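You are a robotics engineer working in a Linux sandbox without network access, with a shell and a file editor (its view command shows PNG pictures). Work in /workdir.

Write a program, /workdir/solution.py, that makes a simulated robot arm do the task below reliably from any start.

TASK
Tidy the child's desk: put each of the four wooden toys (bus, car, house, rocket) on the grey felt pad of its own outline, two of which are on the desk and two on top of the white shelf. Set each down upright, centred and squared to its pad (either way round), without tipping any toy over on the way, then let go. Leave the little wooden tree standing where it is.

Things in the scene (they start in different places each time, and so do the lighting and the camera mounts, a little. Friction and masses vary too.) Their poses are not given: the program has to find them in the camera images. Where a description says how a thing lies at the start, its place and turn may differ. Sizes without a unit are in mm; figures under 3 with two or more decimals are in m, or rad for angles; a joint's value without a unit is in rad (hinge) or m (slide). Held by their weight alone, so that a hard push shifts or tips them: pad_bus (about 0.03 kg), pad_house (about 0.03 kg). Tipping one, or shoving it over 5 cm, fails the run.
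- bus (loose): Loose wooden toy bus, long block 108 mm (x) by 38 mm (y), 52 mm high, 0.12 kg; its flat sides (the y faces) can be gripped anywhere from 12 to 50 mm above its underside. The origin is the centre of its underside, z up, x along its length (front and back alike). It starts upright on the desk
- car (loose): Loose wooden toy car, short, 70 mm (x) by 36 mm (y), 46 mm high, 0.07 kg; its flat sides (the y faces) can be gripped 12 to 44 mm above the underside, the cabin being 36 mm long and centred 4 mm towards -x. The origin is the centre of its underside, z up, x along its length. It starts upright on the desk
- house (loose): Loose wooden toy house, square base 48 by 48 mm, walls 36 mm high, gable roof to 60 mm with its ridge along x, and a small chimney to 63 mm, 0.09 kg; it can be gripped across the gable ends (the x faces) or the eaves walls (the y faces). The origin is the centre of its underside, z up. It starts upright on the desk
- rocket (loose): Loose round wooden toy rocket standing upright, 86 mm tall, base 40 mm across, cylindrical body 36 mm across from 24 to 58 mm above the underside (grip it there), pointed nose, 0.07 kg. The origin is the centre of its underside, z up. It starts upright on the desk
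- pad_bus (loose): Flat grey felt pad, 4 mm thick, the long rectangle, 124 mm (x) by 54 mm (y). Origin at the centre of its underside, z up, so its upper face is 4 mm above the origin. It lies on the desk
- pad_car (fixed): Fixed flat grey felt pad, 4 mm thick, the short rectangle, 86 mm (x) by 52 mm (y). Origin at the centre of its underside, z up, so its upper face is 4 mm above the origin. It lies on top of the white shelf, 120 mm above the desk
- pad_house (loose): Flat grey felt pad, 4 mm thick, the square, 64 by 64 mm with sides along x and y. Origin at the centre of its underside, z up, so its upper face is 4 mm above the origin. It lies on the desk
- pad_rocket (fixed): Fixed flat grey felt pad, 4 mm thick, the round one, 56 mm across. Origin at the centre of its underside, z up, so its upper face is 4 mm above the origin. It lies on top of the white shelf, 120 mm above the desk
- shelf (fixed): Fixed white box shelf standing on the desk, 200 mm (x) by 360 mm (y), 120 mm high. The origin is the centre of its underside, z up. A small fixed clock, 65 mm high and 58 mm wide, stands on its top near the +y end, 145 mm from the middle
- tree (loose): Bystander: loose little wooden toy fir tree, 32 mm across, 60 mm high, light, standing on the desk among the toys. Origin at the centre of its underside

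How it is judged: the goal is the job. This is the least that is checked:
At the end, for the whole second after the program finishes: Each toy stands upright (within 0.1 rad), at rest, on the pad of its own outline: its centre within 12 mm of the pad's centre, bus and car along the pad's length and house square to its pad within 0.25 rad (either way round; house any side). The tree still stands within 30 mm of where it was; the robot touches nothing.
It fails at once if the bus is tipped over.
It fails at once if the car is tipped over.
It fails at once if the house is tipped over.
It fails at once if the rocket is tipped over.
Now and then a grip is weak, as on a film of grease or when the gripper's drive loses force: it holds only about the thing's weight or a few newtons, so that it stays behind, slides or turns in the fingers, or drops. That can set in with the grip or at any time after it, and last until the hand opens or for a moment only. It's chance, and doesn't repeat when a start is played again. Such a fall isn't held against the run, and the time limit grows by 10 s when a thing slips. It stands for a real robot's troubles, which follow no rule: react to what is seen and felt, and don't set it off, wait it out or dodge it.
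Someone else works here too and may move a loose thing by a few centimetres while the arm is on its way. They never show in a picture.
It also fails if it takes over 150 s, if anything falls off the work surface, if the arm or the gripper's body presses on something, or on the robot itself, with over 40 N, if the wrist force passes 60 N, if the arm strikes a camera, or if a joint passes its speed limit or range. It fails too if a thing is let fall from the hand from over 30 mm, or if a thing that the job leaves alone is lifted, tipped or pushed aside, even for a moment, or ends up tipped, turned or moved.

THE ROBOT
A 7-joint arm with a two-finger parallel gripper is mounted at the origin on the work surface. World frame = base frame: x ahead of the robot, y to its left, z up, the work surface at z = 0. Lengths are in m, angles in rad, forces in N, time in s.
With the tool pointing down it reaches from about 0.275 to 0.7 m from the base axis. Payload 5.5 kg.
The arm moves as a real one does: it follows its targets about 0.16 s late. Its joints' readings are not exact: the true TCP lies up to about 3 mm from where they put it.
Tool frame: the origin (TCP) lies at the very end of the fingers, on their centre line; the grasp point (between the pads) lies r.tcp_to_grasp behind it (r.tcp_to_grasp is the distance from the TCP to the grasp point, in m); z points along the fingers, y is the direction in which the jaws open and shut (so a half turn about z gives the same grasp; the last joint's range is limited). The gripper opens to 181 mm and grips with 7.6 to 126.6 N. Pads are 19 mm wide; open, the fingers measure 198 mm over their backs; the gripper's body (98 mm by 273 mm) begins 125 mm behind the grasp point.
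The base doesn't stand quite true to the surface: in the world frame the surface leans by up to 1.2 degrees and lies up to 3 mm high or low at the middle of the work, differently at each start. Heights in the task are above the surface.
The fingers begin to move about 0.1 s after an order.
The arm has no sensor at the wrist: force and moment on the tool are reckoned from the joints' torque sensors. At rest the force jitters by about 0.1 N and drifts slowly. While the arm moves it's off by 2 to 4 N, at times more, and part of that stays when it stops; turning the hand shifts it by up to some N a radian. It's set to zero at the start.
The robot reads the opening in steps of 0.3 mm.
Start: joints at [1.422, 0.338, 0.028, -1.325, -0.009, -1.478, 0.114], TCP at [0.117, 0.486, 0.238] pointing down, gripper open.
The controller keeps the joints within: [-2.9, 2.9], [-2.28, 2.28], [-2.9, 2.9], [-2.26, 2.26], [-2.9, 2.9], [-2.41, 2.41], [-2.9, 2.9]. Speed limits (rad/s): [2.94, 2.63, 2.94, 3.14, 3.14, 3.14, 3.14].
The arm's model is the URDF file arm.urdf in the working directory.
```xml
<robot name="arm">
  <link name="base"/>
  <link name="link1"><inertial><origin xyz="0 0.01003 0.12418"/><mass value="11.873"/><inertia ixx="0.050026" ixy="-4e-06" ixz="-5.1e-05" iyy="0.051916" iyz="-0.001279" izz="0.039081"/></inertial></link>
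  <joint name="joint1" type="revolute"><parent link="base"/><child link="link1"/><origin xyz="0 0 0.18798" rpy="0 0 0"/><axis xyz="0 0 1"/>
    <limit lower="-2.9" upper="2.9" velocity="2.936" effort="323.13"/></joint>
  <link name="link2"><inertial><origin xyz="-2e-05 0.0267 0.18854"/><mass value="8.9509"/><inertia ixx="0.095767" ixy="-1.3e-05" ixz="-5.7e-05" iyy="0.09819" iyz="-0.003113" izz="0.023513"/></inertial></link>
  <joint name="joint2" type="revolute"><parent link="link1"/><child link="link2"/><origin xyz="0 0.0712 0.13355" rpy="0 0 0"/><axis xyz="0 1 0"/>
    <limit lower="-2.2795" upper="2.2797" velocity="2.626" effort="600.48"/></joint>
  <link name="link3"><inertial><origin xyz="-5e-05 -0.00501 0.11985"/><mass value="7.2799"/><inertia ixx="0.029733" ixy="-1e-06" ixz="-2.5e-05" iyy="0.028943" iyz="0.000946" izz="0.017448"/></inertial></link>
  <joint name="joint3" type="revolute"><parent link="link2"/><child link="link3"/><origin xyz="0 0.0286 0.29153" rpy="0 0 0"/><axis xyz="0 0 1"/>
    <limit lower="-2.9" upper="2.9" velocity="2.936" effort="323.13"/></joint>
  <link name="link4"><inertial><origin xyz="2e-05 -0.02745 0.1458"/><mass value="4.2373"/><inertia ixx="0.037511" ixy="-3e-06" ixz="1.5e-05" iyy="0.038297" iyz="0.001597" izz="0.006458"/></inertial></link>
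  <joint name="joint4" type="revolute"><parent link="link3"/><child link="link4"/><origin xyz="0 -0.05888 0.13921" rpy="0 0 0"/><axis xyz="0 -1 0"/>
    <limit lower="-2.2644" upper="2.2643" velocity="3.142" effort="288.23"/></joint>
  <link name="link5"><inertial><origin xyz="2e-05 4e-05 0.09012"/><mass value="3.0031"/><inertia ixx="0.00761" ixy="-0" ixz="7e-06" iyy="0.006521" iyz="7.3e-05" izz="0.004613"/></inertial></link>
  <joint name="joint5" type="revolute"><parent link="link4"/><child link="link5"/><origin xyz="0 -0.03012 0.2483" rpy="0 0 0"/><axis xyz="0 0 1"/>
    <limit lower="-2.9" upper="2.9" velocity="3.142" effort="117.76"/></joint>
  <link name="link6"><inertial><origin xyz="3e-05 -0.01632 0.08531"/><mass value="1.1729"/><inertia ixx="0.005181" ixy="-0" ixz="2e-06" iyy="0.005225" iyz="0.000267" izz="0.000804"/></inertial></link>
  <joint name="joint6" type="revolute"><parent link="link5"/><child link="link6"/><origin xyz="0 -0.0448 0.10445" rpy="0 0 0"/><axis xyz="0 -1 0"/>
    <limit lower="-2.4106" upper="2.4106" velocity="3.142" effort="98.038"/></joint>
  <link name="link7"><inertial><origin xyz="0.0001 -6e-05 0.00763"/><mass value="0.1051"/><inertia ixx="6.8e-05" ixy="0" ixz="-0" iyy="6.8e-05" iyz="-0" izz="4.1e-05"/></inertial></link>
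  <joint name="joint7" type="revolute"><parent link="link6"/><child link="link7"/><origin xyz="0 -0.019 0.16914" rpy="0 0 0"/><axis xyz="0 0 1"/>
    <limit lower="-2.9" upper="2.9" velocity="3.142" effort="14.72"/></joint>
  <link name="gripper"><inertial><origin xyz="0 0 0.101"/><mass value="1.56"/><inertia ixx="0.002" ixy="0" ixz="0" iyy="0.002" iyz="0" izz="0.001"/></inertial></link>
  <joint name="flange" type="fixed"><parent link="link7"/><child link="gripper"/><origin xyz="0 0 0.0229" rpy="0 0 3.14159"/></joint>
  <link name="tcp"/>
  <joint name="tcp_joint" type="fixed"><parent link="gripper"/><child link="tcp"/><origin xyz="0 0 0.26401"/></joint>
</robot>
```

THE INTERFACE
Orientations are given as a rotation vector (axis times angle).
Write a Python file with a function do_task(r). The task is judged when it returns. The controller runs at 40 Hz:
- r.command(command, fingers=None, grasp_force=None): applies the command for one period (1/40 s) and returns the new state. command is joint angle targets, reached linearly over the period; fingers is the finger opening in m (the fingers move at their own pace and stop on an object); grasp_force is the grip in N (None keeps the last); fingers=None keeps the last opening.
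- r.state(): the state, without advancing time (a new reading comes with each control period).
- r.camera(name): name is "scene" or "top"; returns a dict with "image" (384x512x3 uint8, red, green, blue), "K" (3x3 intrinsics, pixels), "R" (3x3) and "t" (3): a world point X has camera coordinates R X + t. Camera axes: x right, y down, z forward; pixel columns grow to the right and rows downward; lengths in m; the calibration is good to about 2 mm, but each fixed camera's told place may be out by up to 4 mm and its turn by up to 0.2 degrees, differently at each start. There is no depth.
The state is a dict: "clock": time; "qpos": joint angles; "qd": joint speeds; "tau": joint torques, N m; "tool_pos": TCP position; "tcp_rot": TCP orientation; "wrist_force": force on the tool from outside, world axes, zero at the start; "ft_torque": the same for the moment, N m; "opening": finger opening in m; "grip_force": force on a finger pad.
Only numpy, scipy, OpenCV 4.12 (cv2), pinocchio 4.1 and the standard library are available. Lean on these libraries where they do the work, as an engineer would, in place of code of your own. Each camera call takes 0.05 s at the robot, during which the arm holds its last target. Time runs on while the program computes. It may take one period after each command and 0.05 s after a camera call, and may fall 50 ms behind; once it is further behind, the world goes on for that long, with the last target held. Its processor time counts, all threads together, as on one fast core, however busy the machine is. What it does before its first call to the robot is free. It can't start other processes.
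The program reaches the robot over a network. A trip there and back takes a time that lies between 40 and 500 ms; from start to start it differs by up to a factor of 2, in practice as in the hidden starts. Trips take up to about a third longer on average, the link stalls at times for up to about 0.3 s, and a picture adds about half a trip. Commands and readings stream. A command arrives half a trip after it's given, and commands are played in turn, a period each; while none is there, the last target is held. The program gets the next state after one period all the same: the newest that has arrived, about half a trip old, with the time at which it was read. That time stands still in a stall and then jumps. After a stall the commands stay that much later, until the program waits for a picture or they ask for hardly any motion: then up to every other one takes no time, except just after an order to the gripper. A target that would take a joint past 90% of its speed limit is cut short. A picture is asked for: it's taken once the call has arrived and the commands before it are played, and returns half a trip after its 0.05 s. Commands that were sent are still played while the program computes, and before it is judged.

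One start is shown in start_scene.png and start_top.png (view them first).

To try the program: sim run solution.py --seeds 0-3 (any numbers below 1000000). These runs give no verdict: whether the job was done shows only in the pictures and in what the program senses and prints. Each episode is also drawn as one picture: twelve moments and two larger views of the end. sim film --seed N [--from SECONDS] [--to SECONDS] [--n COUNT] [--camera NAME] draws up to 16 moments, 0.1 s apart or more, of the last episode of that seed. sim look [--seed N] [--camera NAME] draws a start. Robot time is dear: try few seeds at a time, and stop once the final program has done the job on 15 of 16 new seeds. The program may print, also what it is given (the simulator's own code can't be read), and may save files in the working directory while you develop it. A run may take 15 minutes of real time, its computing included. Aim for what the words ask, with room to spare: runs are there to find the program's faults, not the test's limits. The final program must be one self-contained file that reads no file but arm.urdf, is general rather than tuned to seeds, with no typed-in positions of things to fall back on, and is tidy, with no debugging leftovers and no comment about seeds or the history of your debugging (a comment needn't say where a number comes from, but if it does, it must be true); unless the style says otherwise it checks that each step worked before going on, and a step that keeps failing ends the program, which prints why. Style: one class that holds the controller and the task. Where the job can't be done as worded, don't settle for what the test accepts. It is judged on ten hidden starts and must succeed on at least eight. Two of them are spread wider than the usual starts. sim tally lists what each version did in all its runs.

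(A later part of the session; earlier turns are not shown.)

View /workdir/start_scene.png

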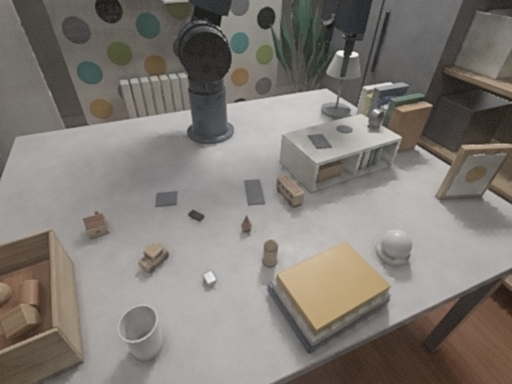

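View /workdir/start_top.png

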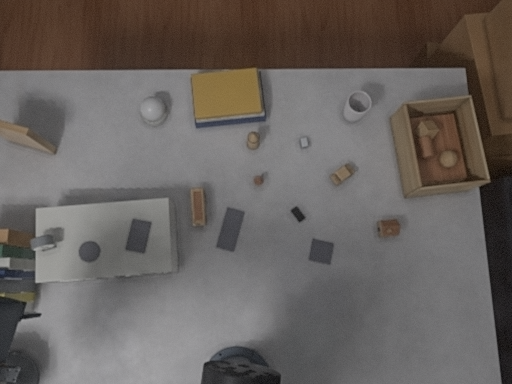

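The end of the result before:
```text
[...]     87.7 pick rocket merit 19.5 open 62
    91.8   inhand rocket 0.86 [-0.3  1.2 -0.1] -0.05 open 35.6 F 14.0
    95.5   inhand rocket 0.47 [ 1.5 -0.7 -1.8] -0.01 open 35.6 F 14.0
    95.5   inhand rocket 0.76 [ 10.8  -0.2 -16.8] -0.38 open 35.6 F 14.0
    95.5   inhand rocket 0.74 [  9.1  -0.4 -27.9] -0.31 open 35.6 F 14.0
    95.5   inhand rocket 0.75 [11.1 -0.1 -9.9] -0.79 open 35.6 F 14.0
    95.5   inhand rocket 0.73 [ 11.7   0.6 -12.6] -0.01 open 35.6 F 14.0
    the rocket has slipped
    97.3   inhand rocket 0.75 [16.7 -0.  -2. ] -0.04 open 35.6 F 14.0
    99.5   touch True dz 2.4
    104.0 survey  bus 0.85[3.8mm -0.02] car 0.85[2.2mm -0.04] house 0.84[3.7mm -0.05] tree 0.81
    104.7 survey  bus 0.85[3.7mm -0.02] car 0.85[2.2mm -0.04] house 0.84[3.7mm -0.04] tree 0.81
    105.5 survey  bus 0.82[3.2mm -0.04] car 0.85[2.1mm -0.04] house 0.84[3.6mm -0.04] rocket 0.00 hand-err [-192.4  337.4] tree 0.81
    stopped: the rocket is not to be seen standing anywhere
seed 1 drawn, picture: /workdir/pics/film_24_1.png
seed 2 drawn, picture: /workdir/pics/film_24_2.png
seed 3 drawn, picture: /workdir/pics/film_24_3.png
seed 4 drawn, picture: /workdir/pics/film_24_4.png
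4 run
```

```bash
cd /workdir; python3 dev/show.py 2 3 4 5; python3 - <<'E'
import sys; sys.path[:0]=['dev']
import show,numpy as np
np.set_printoptions(precision=1,suppress=True)
for k in range(2,6):
  L=show.load(k); print(k,L['steps'][-1][2]['clock'])
  if abs(L['steps'][-1][2]['clock']-105)<1.5:
   for i,(p,o,s,h) in enumerate(L['steps']):
    if (7<s['clock']<9.5 or 28.6<s['clock']<31) and i%4==0: print(round(s['clock'],2),(s['tool_pos']*1000),(s['tool_pos']-p)*1000,round(o*1000),round(s['opening']*1000,1),round(s['grip_force'],1),s['wrist_force'],h)
E
```

View /workdir/dev/m.png

View /workdir/pics/film_24_2.png

```text
2 75.5
3 82.4083
4 105.2083
7.09 [ 603.6 -222.1   23.6] [ 0.  -0.2  0.1] 30 43.2 0.2 [5.2 1.9 2.7] None
7.19 [ 603.6 -222.1   23.6] [ 0.  -0.2  0.1] 30 38.0 14.0 [5.  2.4 4.4] None
7.29 [ 603.6 -222.1   23.6] [ 0.  -0.2  0.2] 30 38.0 14.0 [5.1 2.2 4.3] None
7.39 [ 603.6 -222.1   23.6] [ 0.  -0.2  0.1] 30 38.0 6.7 [5.6 2.5 1.8] bus
7.49 [ 603.6 -222.1   23.6] [ 0.  -0.2 -0.1] 30 38.0 5.3 [5.6 2.5 2. ] bus
7.59 [ 603.6 -222.1   23.6] [ 0.  -0.2 -1.2] 30 38.0 5.3 [5.5 2.4 2. ] bus
7.69 [ 603.6 -222.1   23.6] [ 0.  -0.2 -3.9] 30 38.0 5.3 [5.6 2.4 2. ] bus
7.79 [ 603.6 -222.1   23.6] [ 0.  -0.2 -6.6] 30 38.0 5.3 [5.6 2.5 2. ] bus
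7.89 [ 601.7 -221.5   23.6] [-1.9  0.4 -7.7] 30 38.0 5.3 [6.8 3.2 0.6] bus
7.99 [ 599.  -220.9   23.9] [-4.5  1.  -7.6] 30 38.0 5.3 [ 6.   5.  -0.2] bus
8.09 [ 600.2 -221.2   26.4] [-3.4  0.7 -5.1] 30 38.0 5.3 [ 5.1  5.  -0.8] bus
8.19 [ 602.  -221.8   29.2] [-1.6  0.1 -2.3] 30 38.0 5.3 [ 6.   5.7 -1.3] bus
8.29 [ 602.8 -222.    30.5] [-0.8 -0.1 -1. ] 30 38.0 5.3 [ 5.6  6.1 -1. ] bus
8.39 [ 603.  -222.1   30.9] [-0.6 -0.2 -0.6] 30 38.0 5.3 [ 5.6  6.4 -1.1] bus
8.49 [ 603.2 -222.1   31. ] [-0.4 -0.2 -0.3] 30 38.0 5.3 [ 5.5  6.6 -1.2] bus
8.59 [ 603.3 -222.1   31.1] [-0.3 -0.2  0.2] 30 38.0 5.3 [ 5.6  6.3 -1.4] bus
8.69 [ 603.3 -222.1   31.1] [-0.3 -0.2  0.9] 30 38.0 5.3 [ 5.7  6.2 -1.4] bus
8.79 [ 603.3 -222.1   31.1] [-0.3 -0.2  1.9] 30 38.0 5.3 [ 5.6  6.1 -1.4] bus
8.89 [ 603.3 -222.1   31.1] [-0.3 -0.2  2.8] 30 38.0 5.3 [ 5.5  6.1 -1.4] bus
8.99 [ 603.3 -222.1   31.1] [-0.3 -0.2  3.8] 30 38.0 5.3 [ 4.6  6.7 -1.1] bus
9.09 [ 605.  -222.6   31.1] [ 1.4 -0.7  4.8] 30 38.0 5.3 [ 5.2  5.4 -0.2] bus
9.19 [ 606.3 -222.9   31.1] [ 2.7 -1.   5.8] 30 38.0 5.3 [4.5 6.2 0.7] bus
9.29 [ 607.3 -223.2   30.9] [ 3.7 -1.3  6.6] 30 38.0 5.3 [4.5 5.1 1.5] bus
9.39 [ 606.3 -222.9   28.7] [ 2.7 -1.   5.4] 30 38.0 5.3 [5.5 5.6 1.8] bus
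9.49 [ 604.9 -222.4   26. ] [ 1.3 -0.5  3.7] 30 38.0 5.3 [5.5 4.8 2.8] bus
28.66 [569.8  -5.9  28.4] [0.  0.3 2. ] 30 38.0 13.9 [1.6 1.5 0.9] bus
28.76 [570.   -5.8  27.5] [0.2 0.4 2.1] 30 38.0 13.9 [2.8 3.  5.5] bus
28.86 [570.2  -6.   27.1] [0.5 0.2 1.7] 43 38.0 14.0 [-1.5  2.9 25.1] None
28.96 [570.3  -6.   26.9] [0.6 0.2 1.5] 49 38.3 0.0 [-0.   2.3  1.7] None
29.06 [569.9  -6.   25.8] [0.2 0.2 0.3] 56 43.5 0.0 [1.9 3.2 0.8] None
29.16 [569.5  -6.   25.2] [-0.2  0.2 -0.2] 56 49.9 0.0 [2.3 3.9 1. ] None
29.26 [569.5  -6.   25.2] [-0.2  0.2 -0.2] 56 55.0 0.0 [2.1 3.9 0.8] None
29.36 [569.5  -6.   25.2] [-0.2  0.2 -0.2] 56 55.9 0.0 [2.2 3.9 0.9] None
29.46 [569.5  -6.   25.2] [-0.2  0.2 -0.2] 56 55.9 0.0 [2.2 3.8 0.9] None
29.56 [569.5  -6.   25.2] [-0.2  0.2 -0.3] 56 55.9 0.0 [2.1 3.8 0.9] None
29.66 [569.5  -6.   25.2] [-0.2  0.2 -0.6] 56 55.9 0.0 [2.1 3.8 0.8] None
29.76 [569.5  -6.   25.2] [-0.2  0.2 -1.2] 56 55.9 0.0 [2.  3.8 0.8] None
29.86 [569.5  -6.   25.2] [-0.2  0.2 -2.1] 56 55.9 0.0 [2.1 3.9 0.8] None
29.96 [569.5  -6.   25.2] [-0.2  0.2 -3.5] 56 55.9 0.0 [2.1 3.9 0.8] None
30.06 [569.5  -6.   25.2] [-0.2  0.2 -7. ] 56 55.9 0.0 [2.1 3.8 0.7] None
30.16 [567.3  -6.2  25.3] [ -2.4  -0.  -14.3] 56 55.9 0.0 [ 2.3  4.2 -0.2] None
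30.26 [564.9  -6.5  28.2] [ -4.9  -0.3 -22. ] 56 55.9 0.0 [ 2.8  4.1 -1.8] None
30.36 [566.6  -6.6  37.1] [ -3.1  -0.4 -24.4] 56 55.9 0.0 [ 2.2  5.3 -2.5] None
30.46 [568.8  -6.6  49. ] [ -1.   -0.5 -21.5] 56 55.9 0.0 [ 2.   4.9 -3. ] None
30.56 [570.   -7.   60.9] [  0.2  -0.8 -14.5] 56 55.9 0.0 [ 1.8  5.5 -1.2] None
30.66 [570.7  -7.3  70. ] [ 0.9 -1.1 -6.6] 56 55.9 0.0 [ 1.5  5.8 -0.8] None
30.76 [570.7  -7.2  74.9] [ 0.9 -1.1 -2. ] 56 55.9 0.0 [ 2.1  5.2 -1.1] None
30.86 [570.   -6.8  76.1] [ 0.3 -0.6 -3.1] 56 55.9 0.0 [ 1.8  5.3 -1.6] None
30.96 [569.3  -6.6  76.5] [ -0.4  -0.5 -16.4] 56 55.9 0.0 [ 1.5  4.5 -2.5] None
5 117.1583
```

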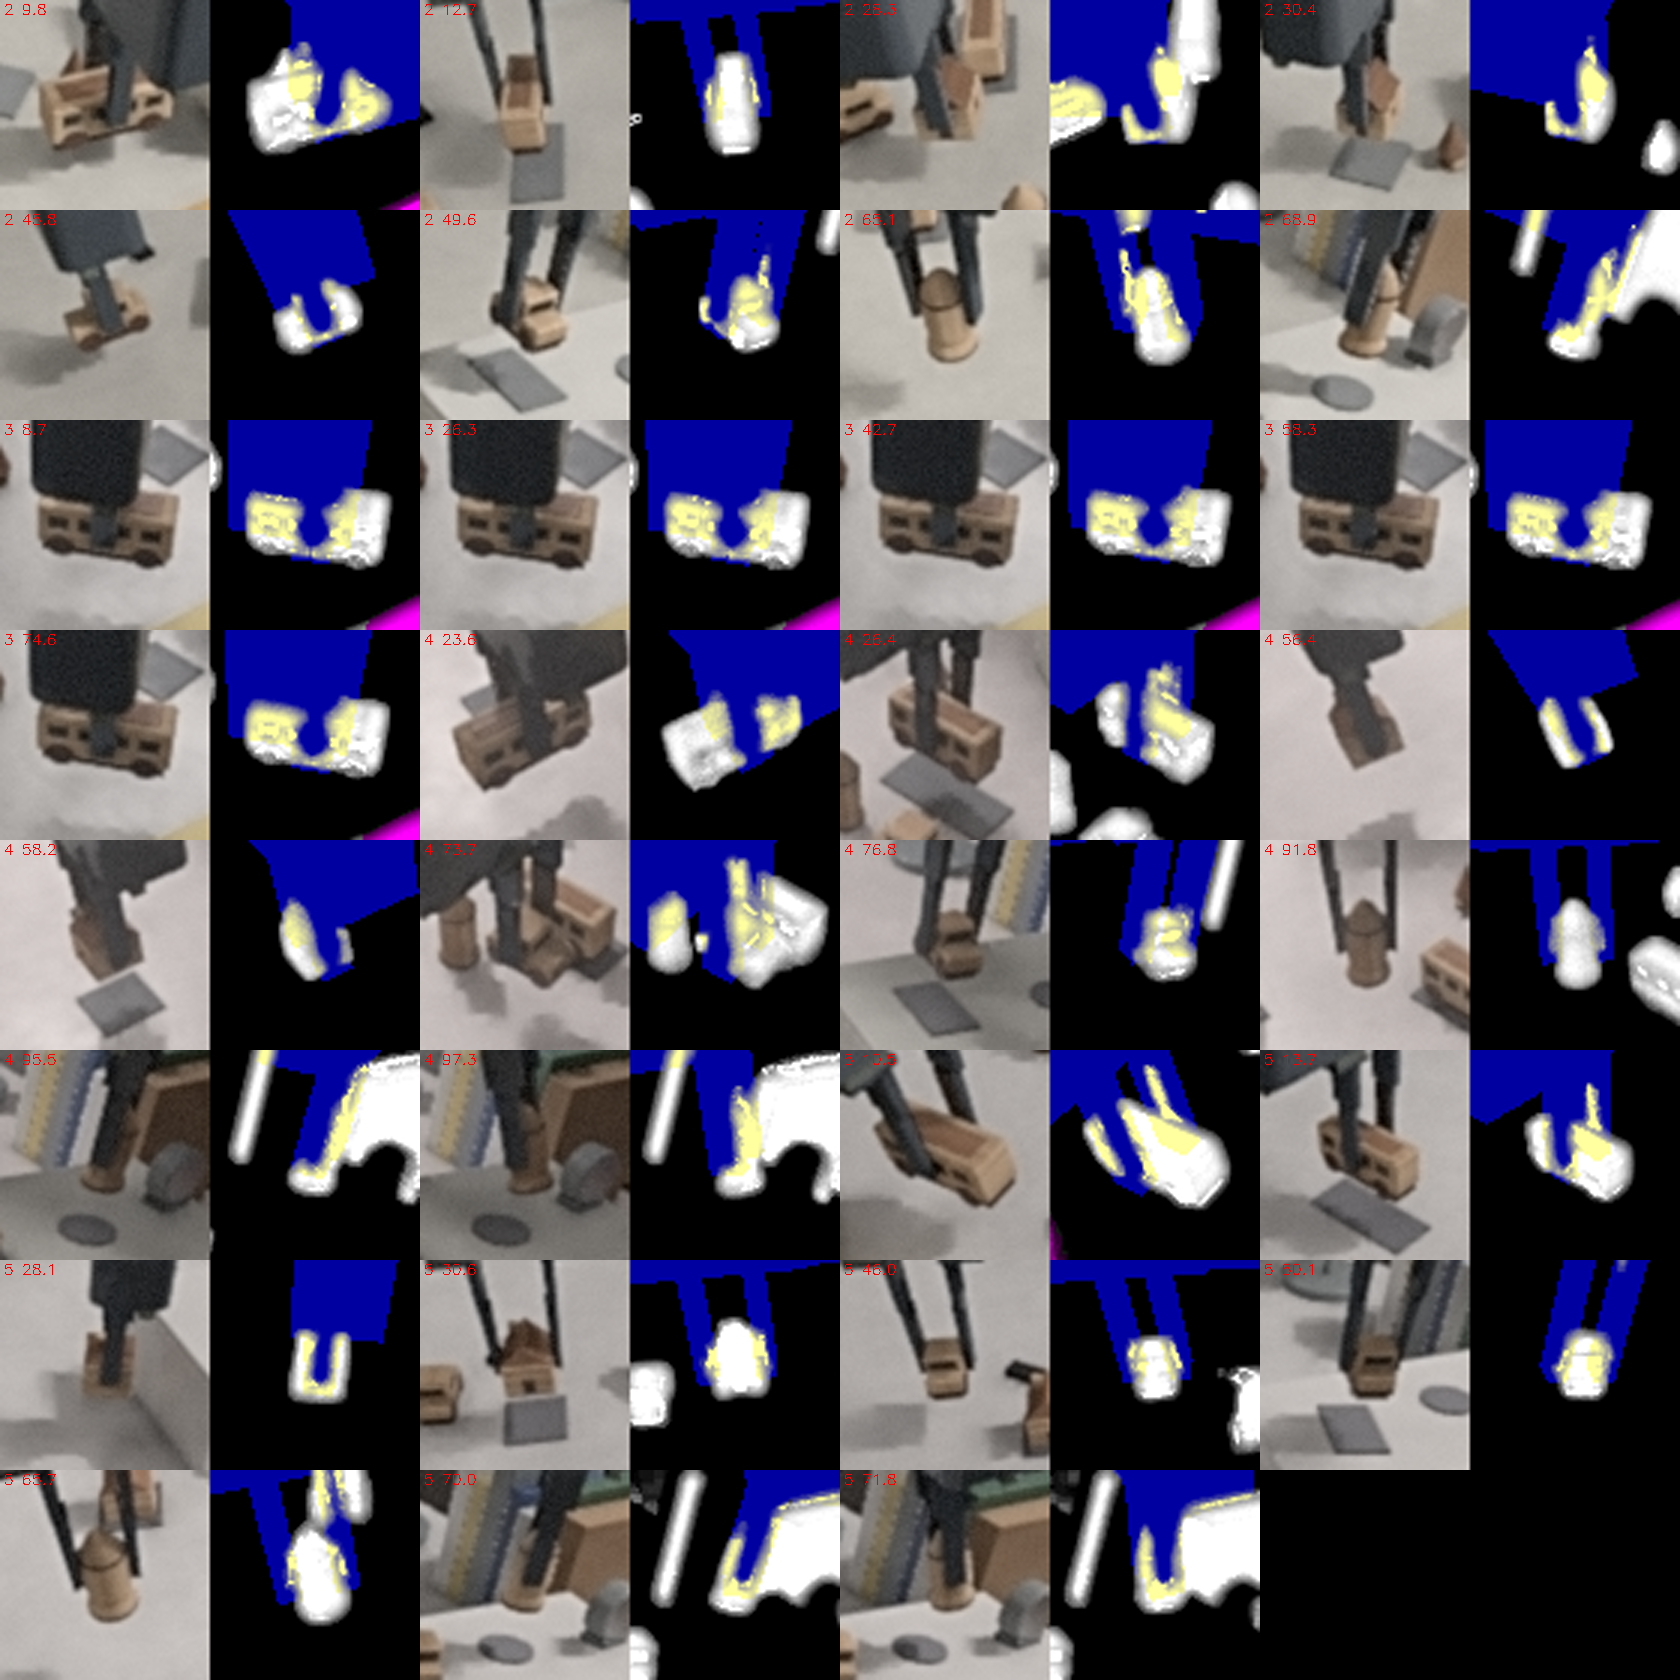

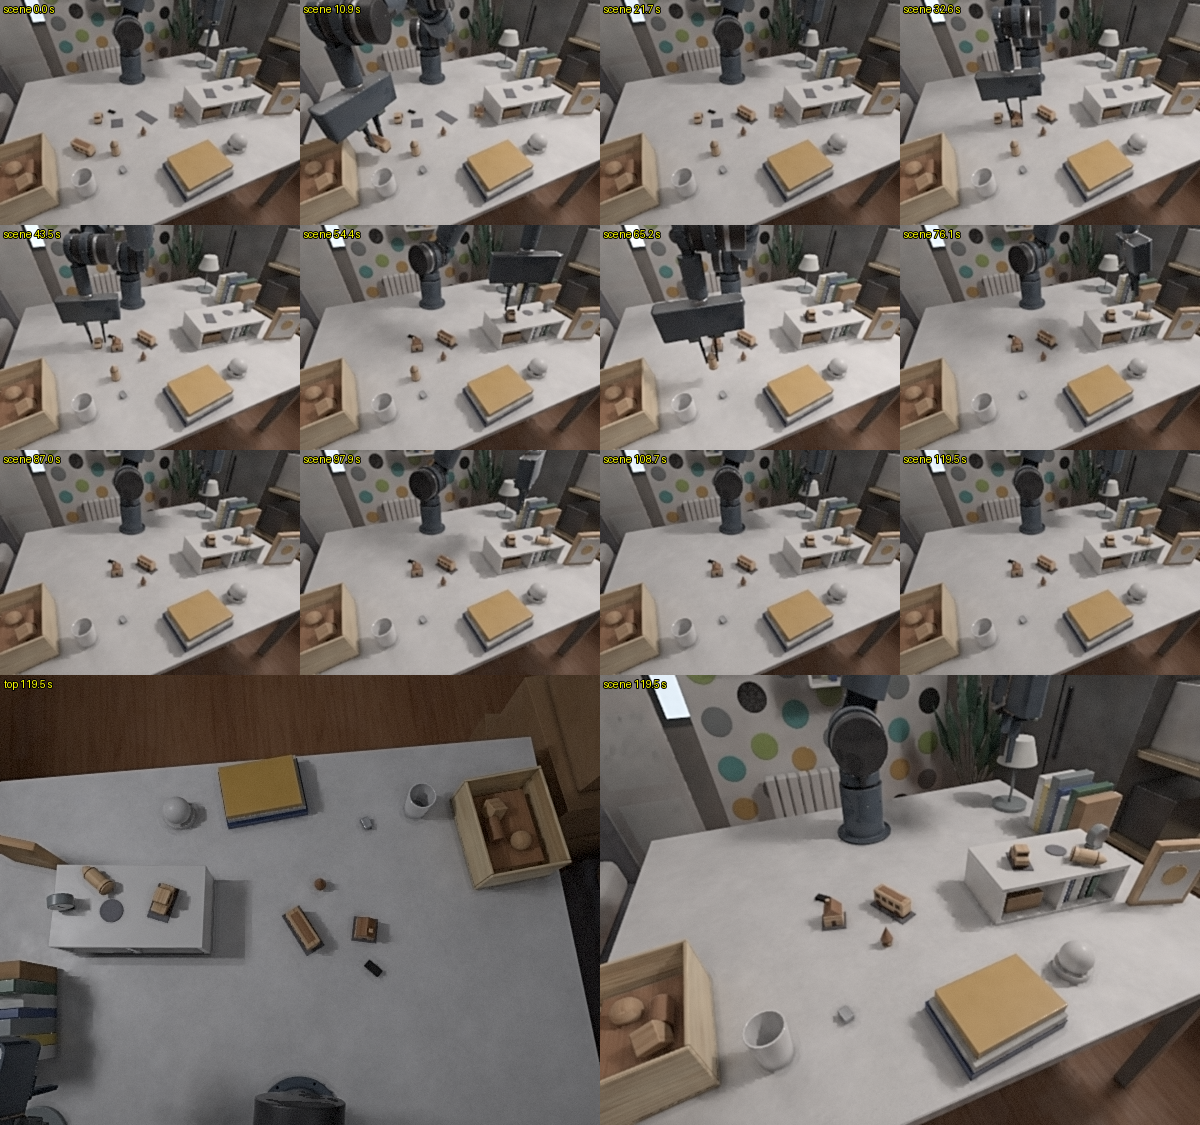

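```bash
cd /workdir; export OMP_NUM_THREADS=1 OPENBLAS_NUM_THREADS=1; python3 - <<'E'
import sys; sys.path[:0]=['dev']
from ed import Ed
e=Ed()
e.rep("tip=.022,","tip=.024,"); e.rep("tip=.016,","tip=.018,"); e.rep("tip=.017,","tip=.020,"); e.rep("tip=.030,","tip=.033,")
e.rep("FIRM_FORCE = 60.0            # asked for when the grip weakens\n","")
e.rep("""        if self.held and self.weak() and not self.held.lowering:
            self.force = FIRM_FORCE
""","")
e.rep("grasp_force=self.force","grasp_force=GRIP_FORCE")
e.rep("""self.opening, self.force = float(self.state["opening"]), GRIP_FORCE""","""self.opening = float(self.state["opening"])
        self.doubted = set()          # toys already put back once for seeming to slide""")
e.rep("""        for end, speed in zip(waypoints, np.broadcast_to(speeds, len(waypoints))):""","        for end in waypoints:")
e.rep("waypoints, speeds, stop","waypoints, speed, stop")
e.span("    def rise(self","    def set_fingers",'''    def rise(self, height, stop=None):
        return self.move([self.target + [0, 0, height, 0, 0]], 1.5 * NEAR_SPEED, stop)

''')
e.rep(".55, .72, .5",".66, .74, .5")
e.rep("RELEASE_GAP, HOVER = .009, .05","RELEASE_GAP, HOVER = .010, .05")
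e.span("        self.held = SimpleNamespace(name=name","    # ============================================================== the task",'''        self.held = SimpleNamespace(name=name, width=self.state["opening"], pose=in_hand)
        if abs(self.held.width - width) > SQUEEZE / 2:
            print(f"the fingers did not close on the sides of the {name}")
            self.held.width = width
            self.let_go()
            return False
        before = self.sag()
        if self.weak():
            print(f"the grip on the {name} is weak")
            self.let_go()
            return False
        if not self.rise(standoff, stop=self.weak):
            slid = self.sag() - before > .007 and name not in self.doubted
            if not (slid or self.weak()):
                return True
            self.doubted.add(name)
        print(f"the {name} slipped on being lifted")
        self.set_down(T)
        return False

    def sag(self):
        """How far below its seat the held toy appears to be; NaN if it cannot be made out."""
        self.look("scene")
        hand, name = self.hand(), self.held.name
        fits = []
        for start in (0, .015):
            score, x = self.fit_toy(name, self.views,
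                                    lambda x: hand @ pose([0, 0, start + x[0]]) @ self.held.pose,
                                    [.005], self.wood)
            fits.append((score, start + x[0]))
        score, sag = max(fits)
        return sag if score > MIN_TOY_SCORE else np.nan

    def place(self, name):
        """Carry the held toy to its pad and stand it there; return the hand's pose at release."""
        for _ in range(3):
            _, T = self.plan_placing(name, self.held.pose, self.held.width)
            self.travel(pose([0, 0, HOVER]) @ T)
            self.settle()
            if self.dropped() or PADS[name].level > 0:
                break
            pad = self.pads[name]
            self.look("scene")
            self.track_pad(name)
            if self.pads[name] is pad:
                break
            print(f"the {name}'s pad has moved")
        return self.set_down(T)

    def lower(self, T, speed, force):
        """Go down to a hand pose; say whether a touch or a drop stopped the hand first."""
        forces = [self.state["wrist_force"][2]] * 16

        def touched():
            forces.append(self.state["wrist_force"][2])
            return forces[-1] - np.median(forces[-16:]) > force or self.dropped()

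        if self.dropped() or self.move([self.coordinates(T)], speed, stop=touched):
            return True
        self.settle(stop=touched)
        return touched()

    def set_down(self, T):
        """Lower the held toy until it touches, at about a hand pose, and let go.

        Returns the hand's pose at release, or None if the toy fell.
        """
        if not self.lower(pose([0, 0, .007]) @ T, .7 * NEAR_SPEED, 2.5 * TOUCH_FORCE):
            self.lower(pose([0, 0, -.007]) @ T, TOUCH_SPEED, TOUCH_FORCE)
        released = None if self.dropped() else self.hand()
        if released is None:
            print(f"the {self.held.name} fell from the hand")
        self.let_go()
        return released

    def let_go(self):
        """Open the fingers and draw them up clear of the toy."""
        held, fell = self.held, self.dropped()
        self.held = None
        self.wood[held.name] = self.hand() @ held.pose
        if fell:
            self.opening = held.width + 2 * RELEASE_GAP
        else:
            self.set_fingers(held.width + 2 * RELEASE_GAP)
        self.rise(self.standoff(held.name, self.hand()))

''')
e.span("    def settle(self):","    def rise",'''    def settle(self, stop=None):
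        """Wait until the arm has caught up with its target."""
        for _ in range(40):
            self.step()
            behind = np.linalg.norm(self.state["tool_pos"] - self.hand_at(self.target)[:3, 3])
            if behind < .0012 and np.abs(self.state["qd"]).max() < .03:
                return
            if self.dropped() or (stop and stop()):
                return

''')
e.save()
s=open('dev/mk.py').read()
a=s.index("def _fit("); b=s.index("def _rise(")
s=s[:a]+"_wrap('sag',lambda s,o:print('   sag %.1f'%(o*1000),end=''))\n"+s[b:]
a=s.index("def _rise("); b=s.index("_wrap('approach'")
s=s[:a]+'''def _low(s,o,T,speed,force):
    if o or speed==TOUCH_SPEED:
        _rel[s.held.name]=s.hand(); _p(s,'  touch',o,'speed',round(speed,3),'dz %.1f'%(1000*((s.hand()@s.held.pose)[2,3]-s.pads[s.held.name][2,3]-.002)),'F %.1f'%s.state['wrist_force'][2])
_wrap('lower',_low)
'''+s[b:]
open('dev/mk.py','w').write(s)
E
sed -i 's/lambda s:None/lambda s,stop=None:None/' dev/off.py; python3 dev/mk.py; sim run dev/traced.py --seeds 1-2;  sim run dev/traced.py --seeds 4-5
```

```text
seed 1: ran (77.37 s, 4.41 s of it while the program computed)
  peaks (forces smoothed over 0.04 s; joint_speed as a share of its limit): {'wrist_N': 30.12, 'joint_speed': 0.4}
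  printed:
    0.3 survey  bus 0.90 car 0.88 house 0.90 rocket 0.88 tree 0.82
    5.0 pick bus merit 19.1 open 64
       sag -1.9   sag -3.813.6   touch True speed 0.01 dz 3.4 F 13.7
    18.5 survey  bus 0.85[3.7mm 0.03] hand-err [-3.7 -0.5] car 0.88 house 0.90 rocket 0.88 tree 0.82
    22.7 pick house merit 19.4 open 74
       sag 0.5   sag -0.633.5   touch True speed 0.01 dz -0.1 F 14.9
    37.9 survey  bus 0.85[3.8mm 0.03] car 0.88 house 0.85[1.7mm -0.07] hand-err [ 1.  -1.4] rocket 0.88 tree 0.82
    42.2 pick car merit 19.2 open 62
       sag 0.4   sag -0.453.1   touch True speed 0.01 dz -1.3 F 18.0
    57.1 survey  bus 0.85[3.9mm 0.03] car 0.86[1.3mm -0.06] hand-err [ 0.  -1.3] house 0.85[1.7mm -0.07] rocket 0.88 tree 0.82
    60.8 pick rocket merit 19.6 open 62
       sag 0.4   sag -0.471.5   touch True speed 0.01 dz 0.3 F 2.6
    75.3 survey  bus 0.85[3.9mm 0.02] car 0.86[1.3mm -0.05] house 0.85[1.7mm -0.08] rocket 0.84[1.3mm 0.00] hand-err [ 1.3 -0.1] tree 0.83
    all four toys stand on their pads
seed 2: ran (87.08 s, 4.65 s of it while the program computed)
  peaks (forces smoothed over 0.04 s; joint_speed as a share of its limit): {'wrist_N': 26.66, 'joint_speed': 0.44}; upsets: ['bus was moved 19 mm at 4.4 s']
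  printed:
    0.3 survey  bus 0.90 car 0.86 house 0.86 rocket 0.89 tree 0.83
    things have moved near the bus
    6.9 pick bus merit 18.9 open 64
       sag -0.4   sag -2.315.9   touch True speed 0.01 dz 1.1 F 25.4
    20.6 survey  bus 0.87[1.3mm 0.01] hand-err [-0.5  1.2] car 0.86 house 0.86 rocket 0.89 tree 0.83
    23.5 pick house merit 17.2 open 74
       sag 1.1the grip on the house is weak
    30.2 survey  bus 0.87[1.3mm 0.01] car 0.86 house 0.86 rocket 0.89 tree 0.83
    33.3 pick house merit 17.2 open 74
       sag 1.4   sag 2.342.4   touch True speed 0.01 dz 0.5 F 4.0
    47.4 survey  bus 0.87[1.4mm 0.01] car 0.86 house 0.85[1.4mm -0.03] hand-err [-1.2 -0.7] rocket 0.89 tree 0.83
    51.2 pick car merit 19.4 open 62
       sag 0.1   sag -0.161.7   touch False speed 0.01 dz -6.7 F 2.4
    65.7 survey  bus 0.87[1.4mm 0.01] car 0.87[0.7mm -0.05] hand-err [0.4 0.5] house 0.85[1.3mm -0.03] rocket 0.89 tree 0.83
    69.6 pick rocket merit 19.6 open 62
       sag 0.2   sag -0.881.1   touch True speed 0.01 dz 0.9 F 7.6
    85.1 survey  bus 0.87[1.3mm 0.01] car 0.87[0.7mm -0.04] house 0.85[1.4mm -0.03] rocket 0.80[2.2mm 0.00] hand-err [ 2.1 -0.6] tree 0.83
    all four toys stand on their pads
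seed 1 drawn, picture: /workdir/pics/film_26_1.png
seed 2 drawn, picture: /workdir/pics/film_26_2.png
2 run
seed 4: ran (71.66 s, 3.94 s of it while the program computed)
  peaks (forces smoothed over 0.04 s; joint_speed as a share of its limit): {'wrist_N': 31.53, 'joint_speed': 0.4}
  printed:
    0.3 survey  bus 0.86 car 0.85 house 0.86 rocket 0.85 tree 0.80
    5.4 pick bus merit 19.1 open 64
       sag -3.8   sag -6.814.1   touch True speed 0.01 dz 0.7 F 4.3
    18.6 survey  bus 0.85[3.6mm -0.02] hand-err [-3.5  0.9] car 0.85 house 0.86 rocket 0.85 tree 0.81
    22.4 pick house merit 17.6 open 74
       sag -5.7   sag -6.630.4   touch True speed 0.01 dz -0.6 F 12.5
    35.6 survey  bus 0.85[3.7mm -0.02] car 0.85 house 0.84[3.7mm -0.04] hand-err [-0.3  3.7] rocket 0.85 tree 0.81
    39.4 pick car merit 19.3 open 62
       sag -1.0   sag -3.648.5   touch True speed 0.01 dz 0.9 F 12.1
    52.4 survey  bus 0.85[4.1mm -0.01] car 0.85[1.7mm -0.03] hand-err [ 1.5 -0.7] house 0.83[3.7mm -0.04] rocket 0.85 tree 0.81
    55.8 pick rocket merit 19.5 open 62
       sag 0.1   sag -1.165.9   touch True speed 0.01 dz -0.6 F 10.0
    69.8 survey  bus 0.85[4.0mm -0.02] car 0.85[1.7mm -0.03] house 0.84[3.8mm -0.04] rocket 0.83[2.3mm 0.00] hand-err [1.7 1.5] tree 0.81
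    all four toys stand on their pads
seed 5: ran (70.53 s, 3.86 s of it while the program computed)
  peaks (forces smoothed over 0.04 s; joint_speed as a share of its limit): {'wrist_N': 27.19, 'joint_speed': 0.47}
  printed:
    0.3 survey  bus 0.86 car 0.84 house 0.89 rocket 0.85 tree 0.82
    5.2 pick bus merit 19.0 open 64
       sag -0.5   sag -2.013.0   touch True speed 0.01 dz 5.7 F 4.4
    18.1 survey  bus 0.88[2.4mm -0.00] hand-err [1.3 2. ] car 0.84 house 0.89 rocket 0.86 tree 0.81
    22.1 pick house merit 19.2 open 74
       sag 0.9   sag 3.930.6   touch True speed 0.01 dz 5.5 F 16.8
    35.5 survey  bus 0.88[2.4mm -0.00] car 0.84 house 0.86[2.9mm -0.02] hand-err [2.8 0.4] rocket 0.86 tree 0.81
    38.8 pick car merit 19.0 open 62
       sag -1.0   sag -1.847.6   touch True speed 0.01 dz -0.4 F 8.1
    51.5 survey  bus 0.88[2.3mm -0.00] car 0.81[2.2mm -0.06] hand-err [1.6 1.5] house 0.86[2.9mm -0.02] rocket 0.86 tree 0.82
    54.8 pick rocket merit 19.2 open 62
       sag -1.1   sag nan64.5   touch True speed 0.01 dz -0.3 F 7.2
    68.7 survey  bus 0.88[2.4mm -0.00] car 0.81[2.4mm -0.07] house 0.85[2.2mm -0.01] rocket 0.85[2.5mm 0.00] hand-err [ 2.1 -1.3] tree 0.81
    all four toys stand on their pads
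seed 4 drawn, picture: /workdir/pics/film_28_4.png
seed 5 drawn, picture: /workdir/pics/film_28_5.png
2 run
```

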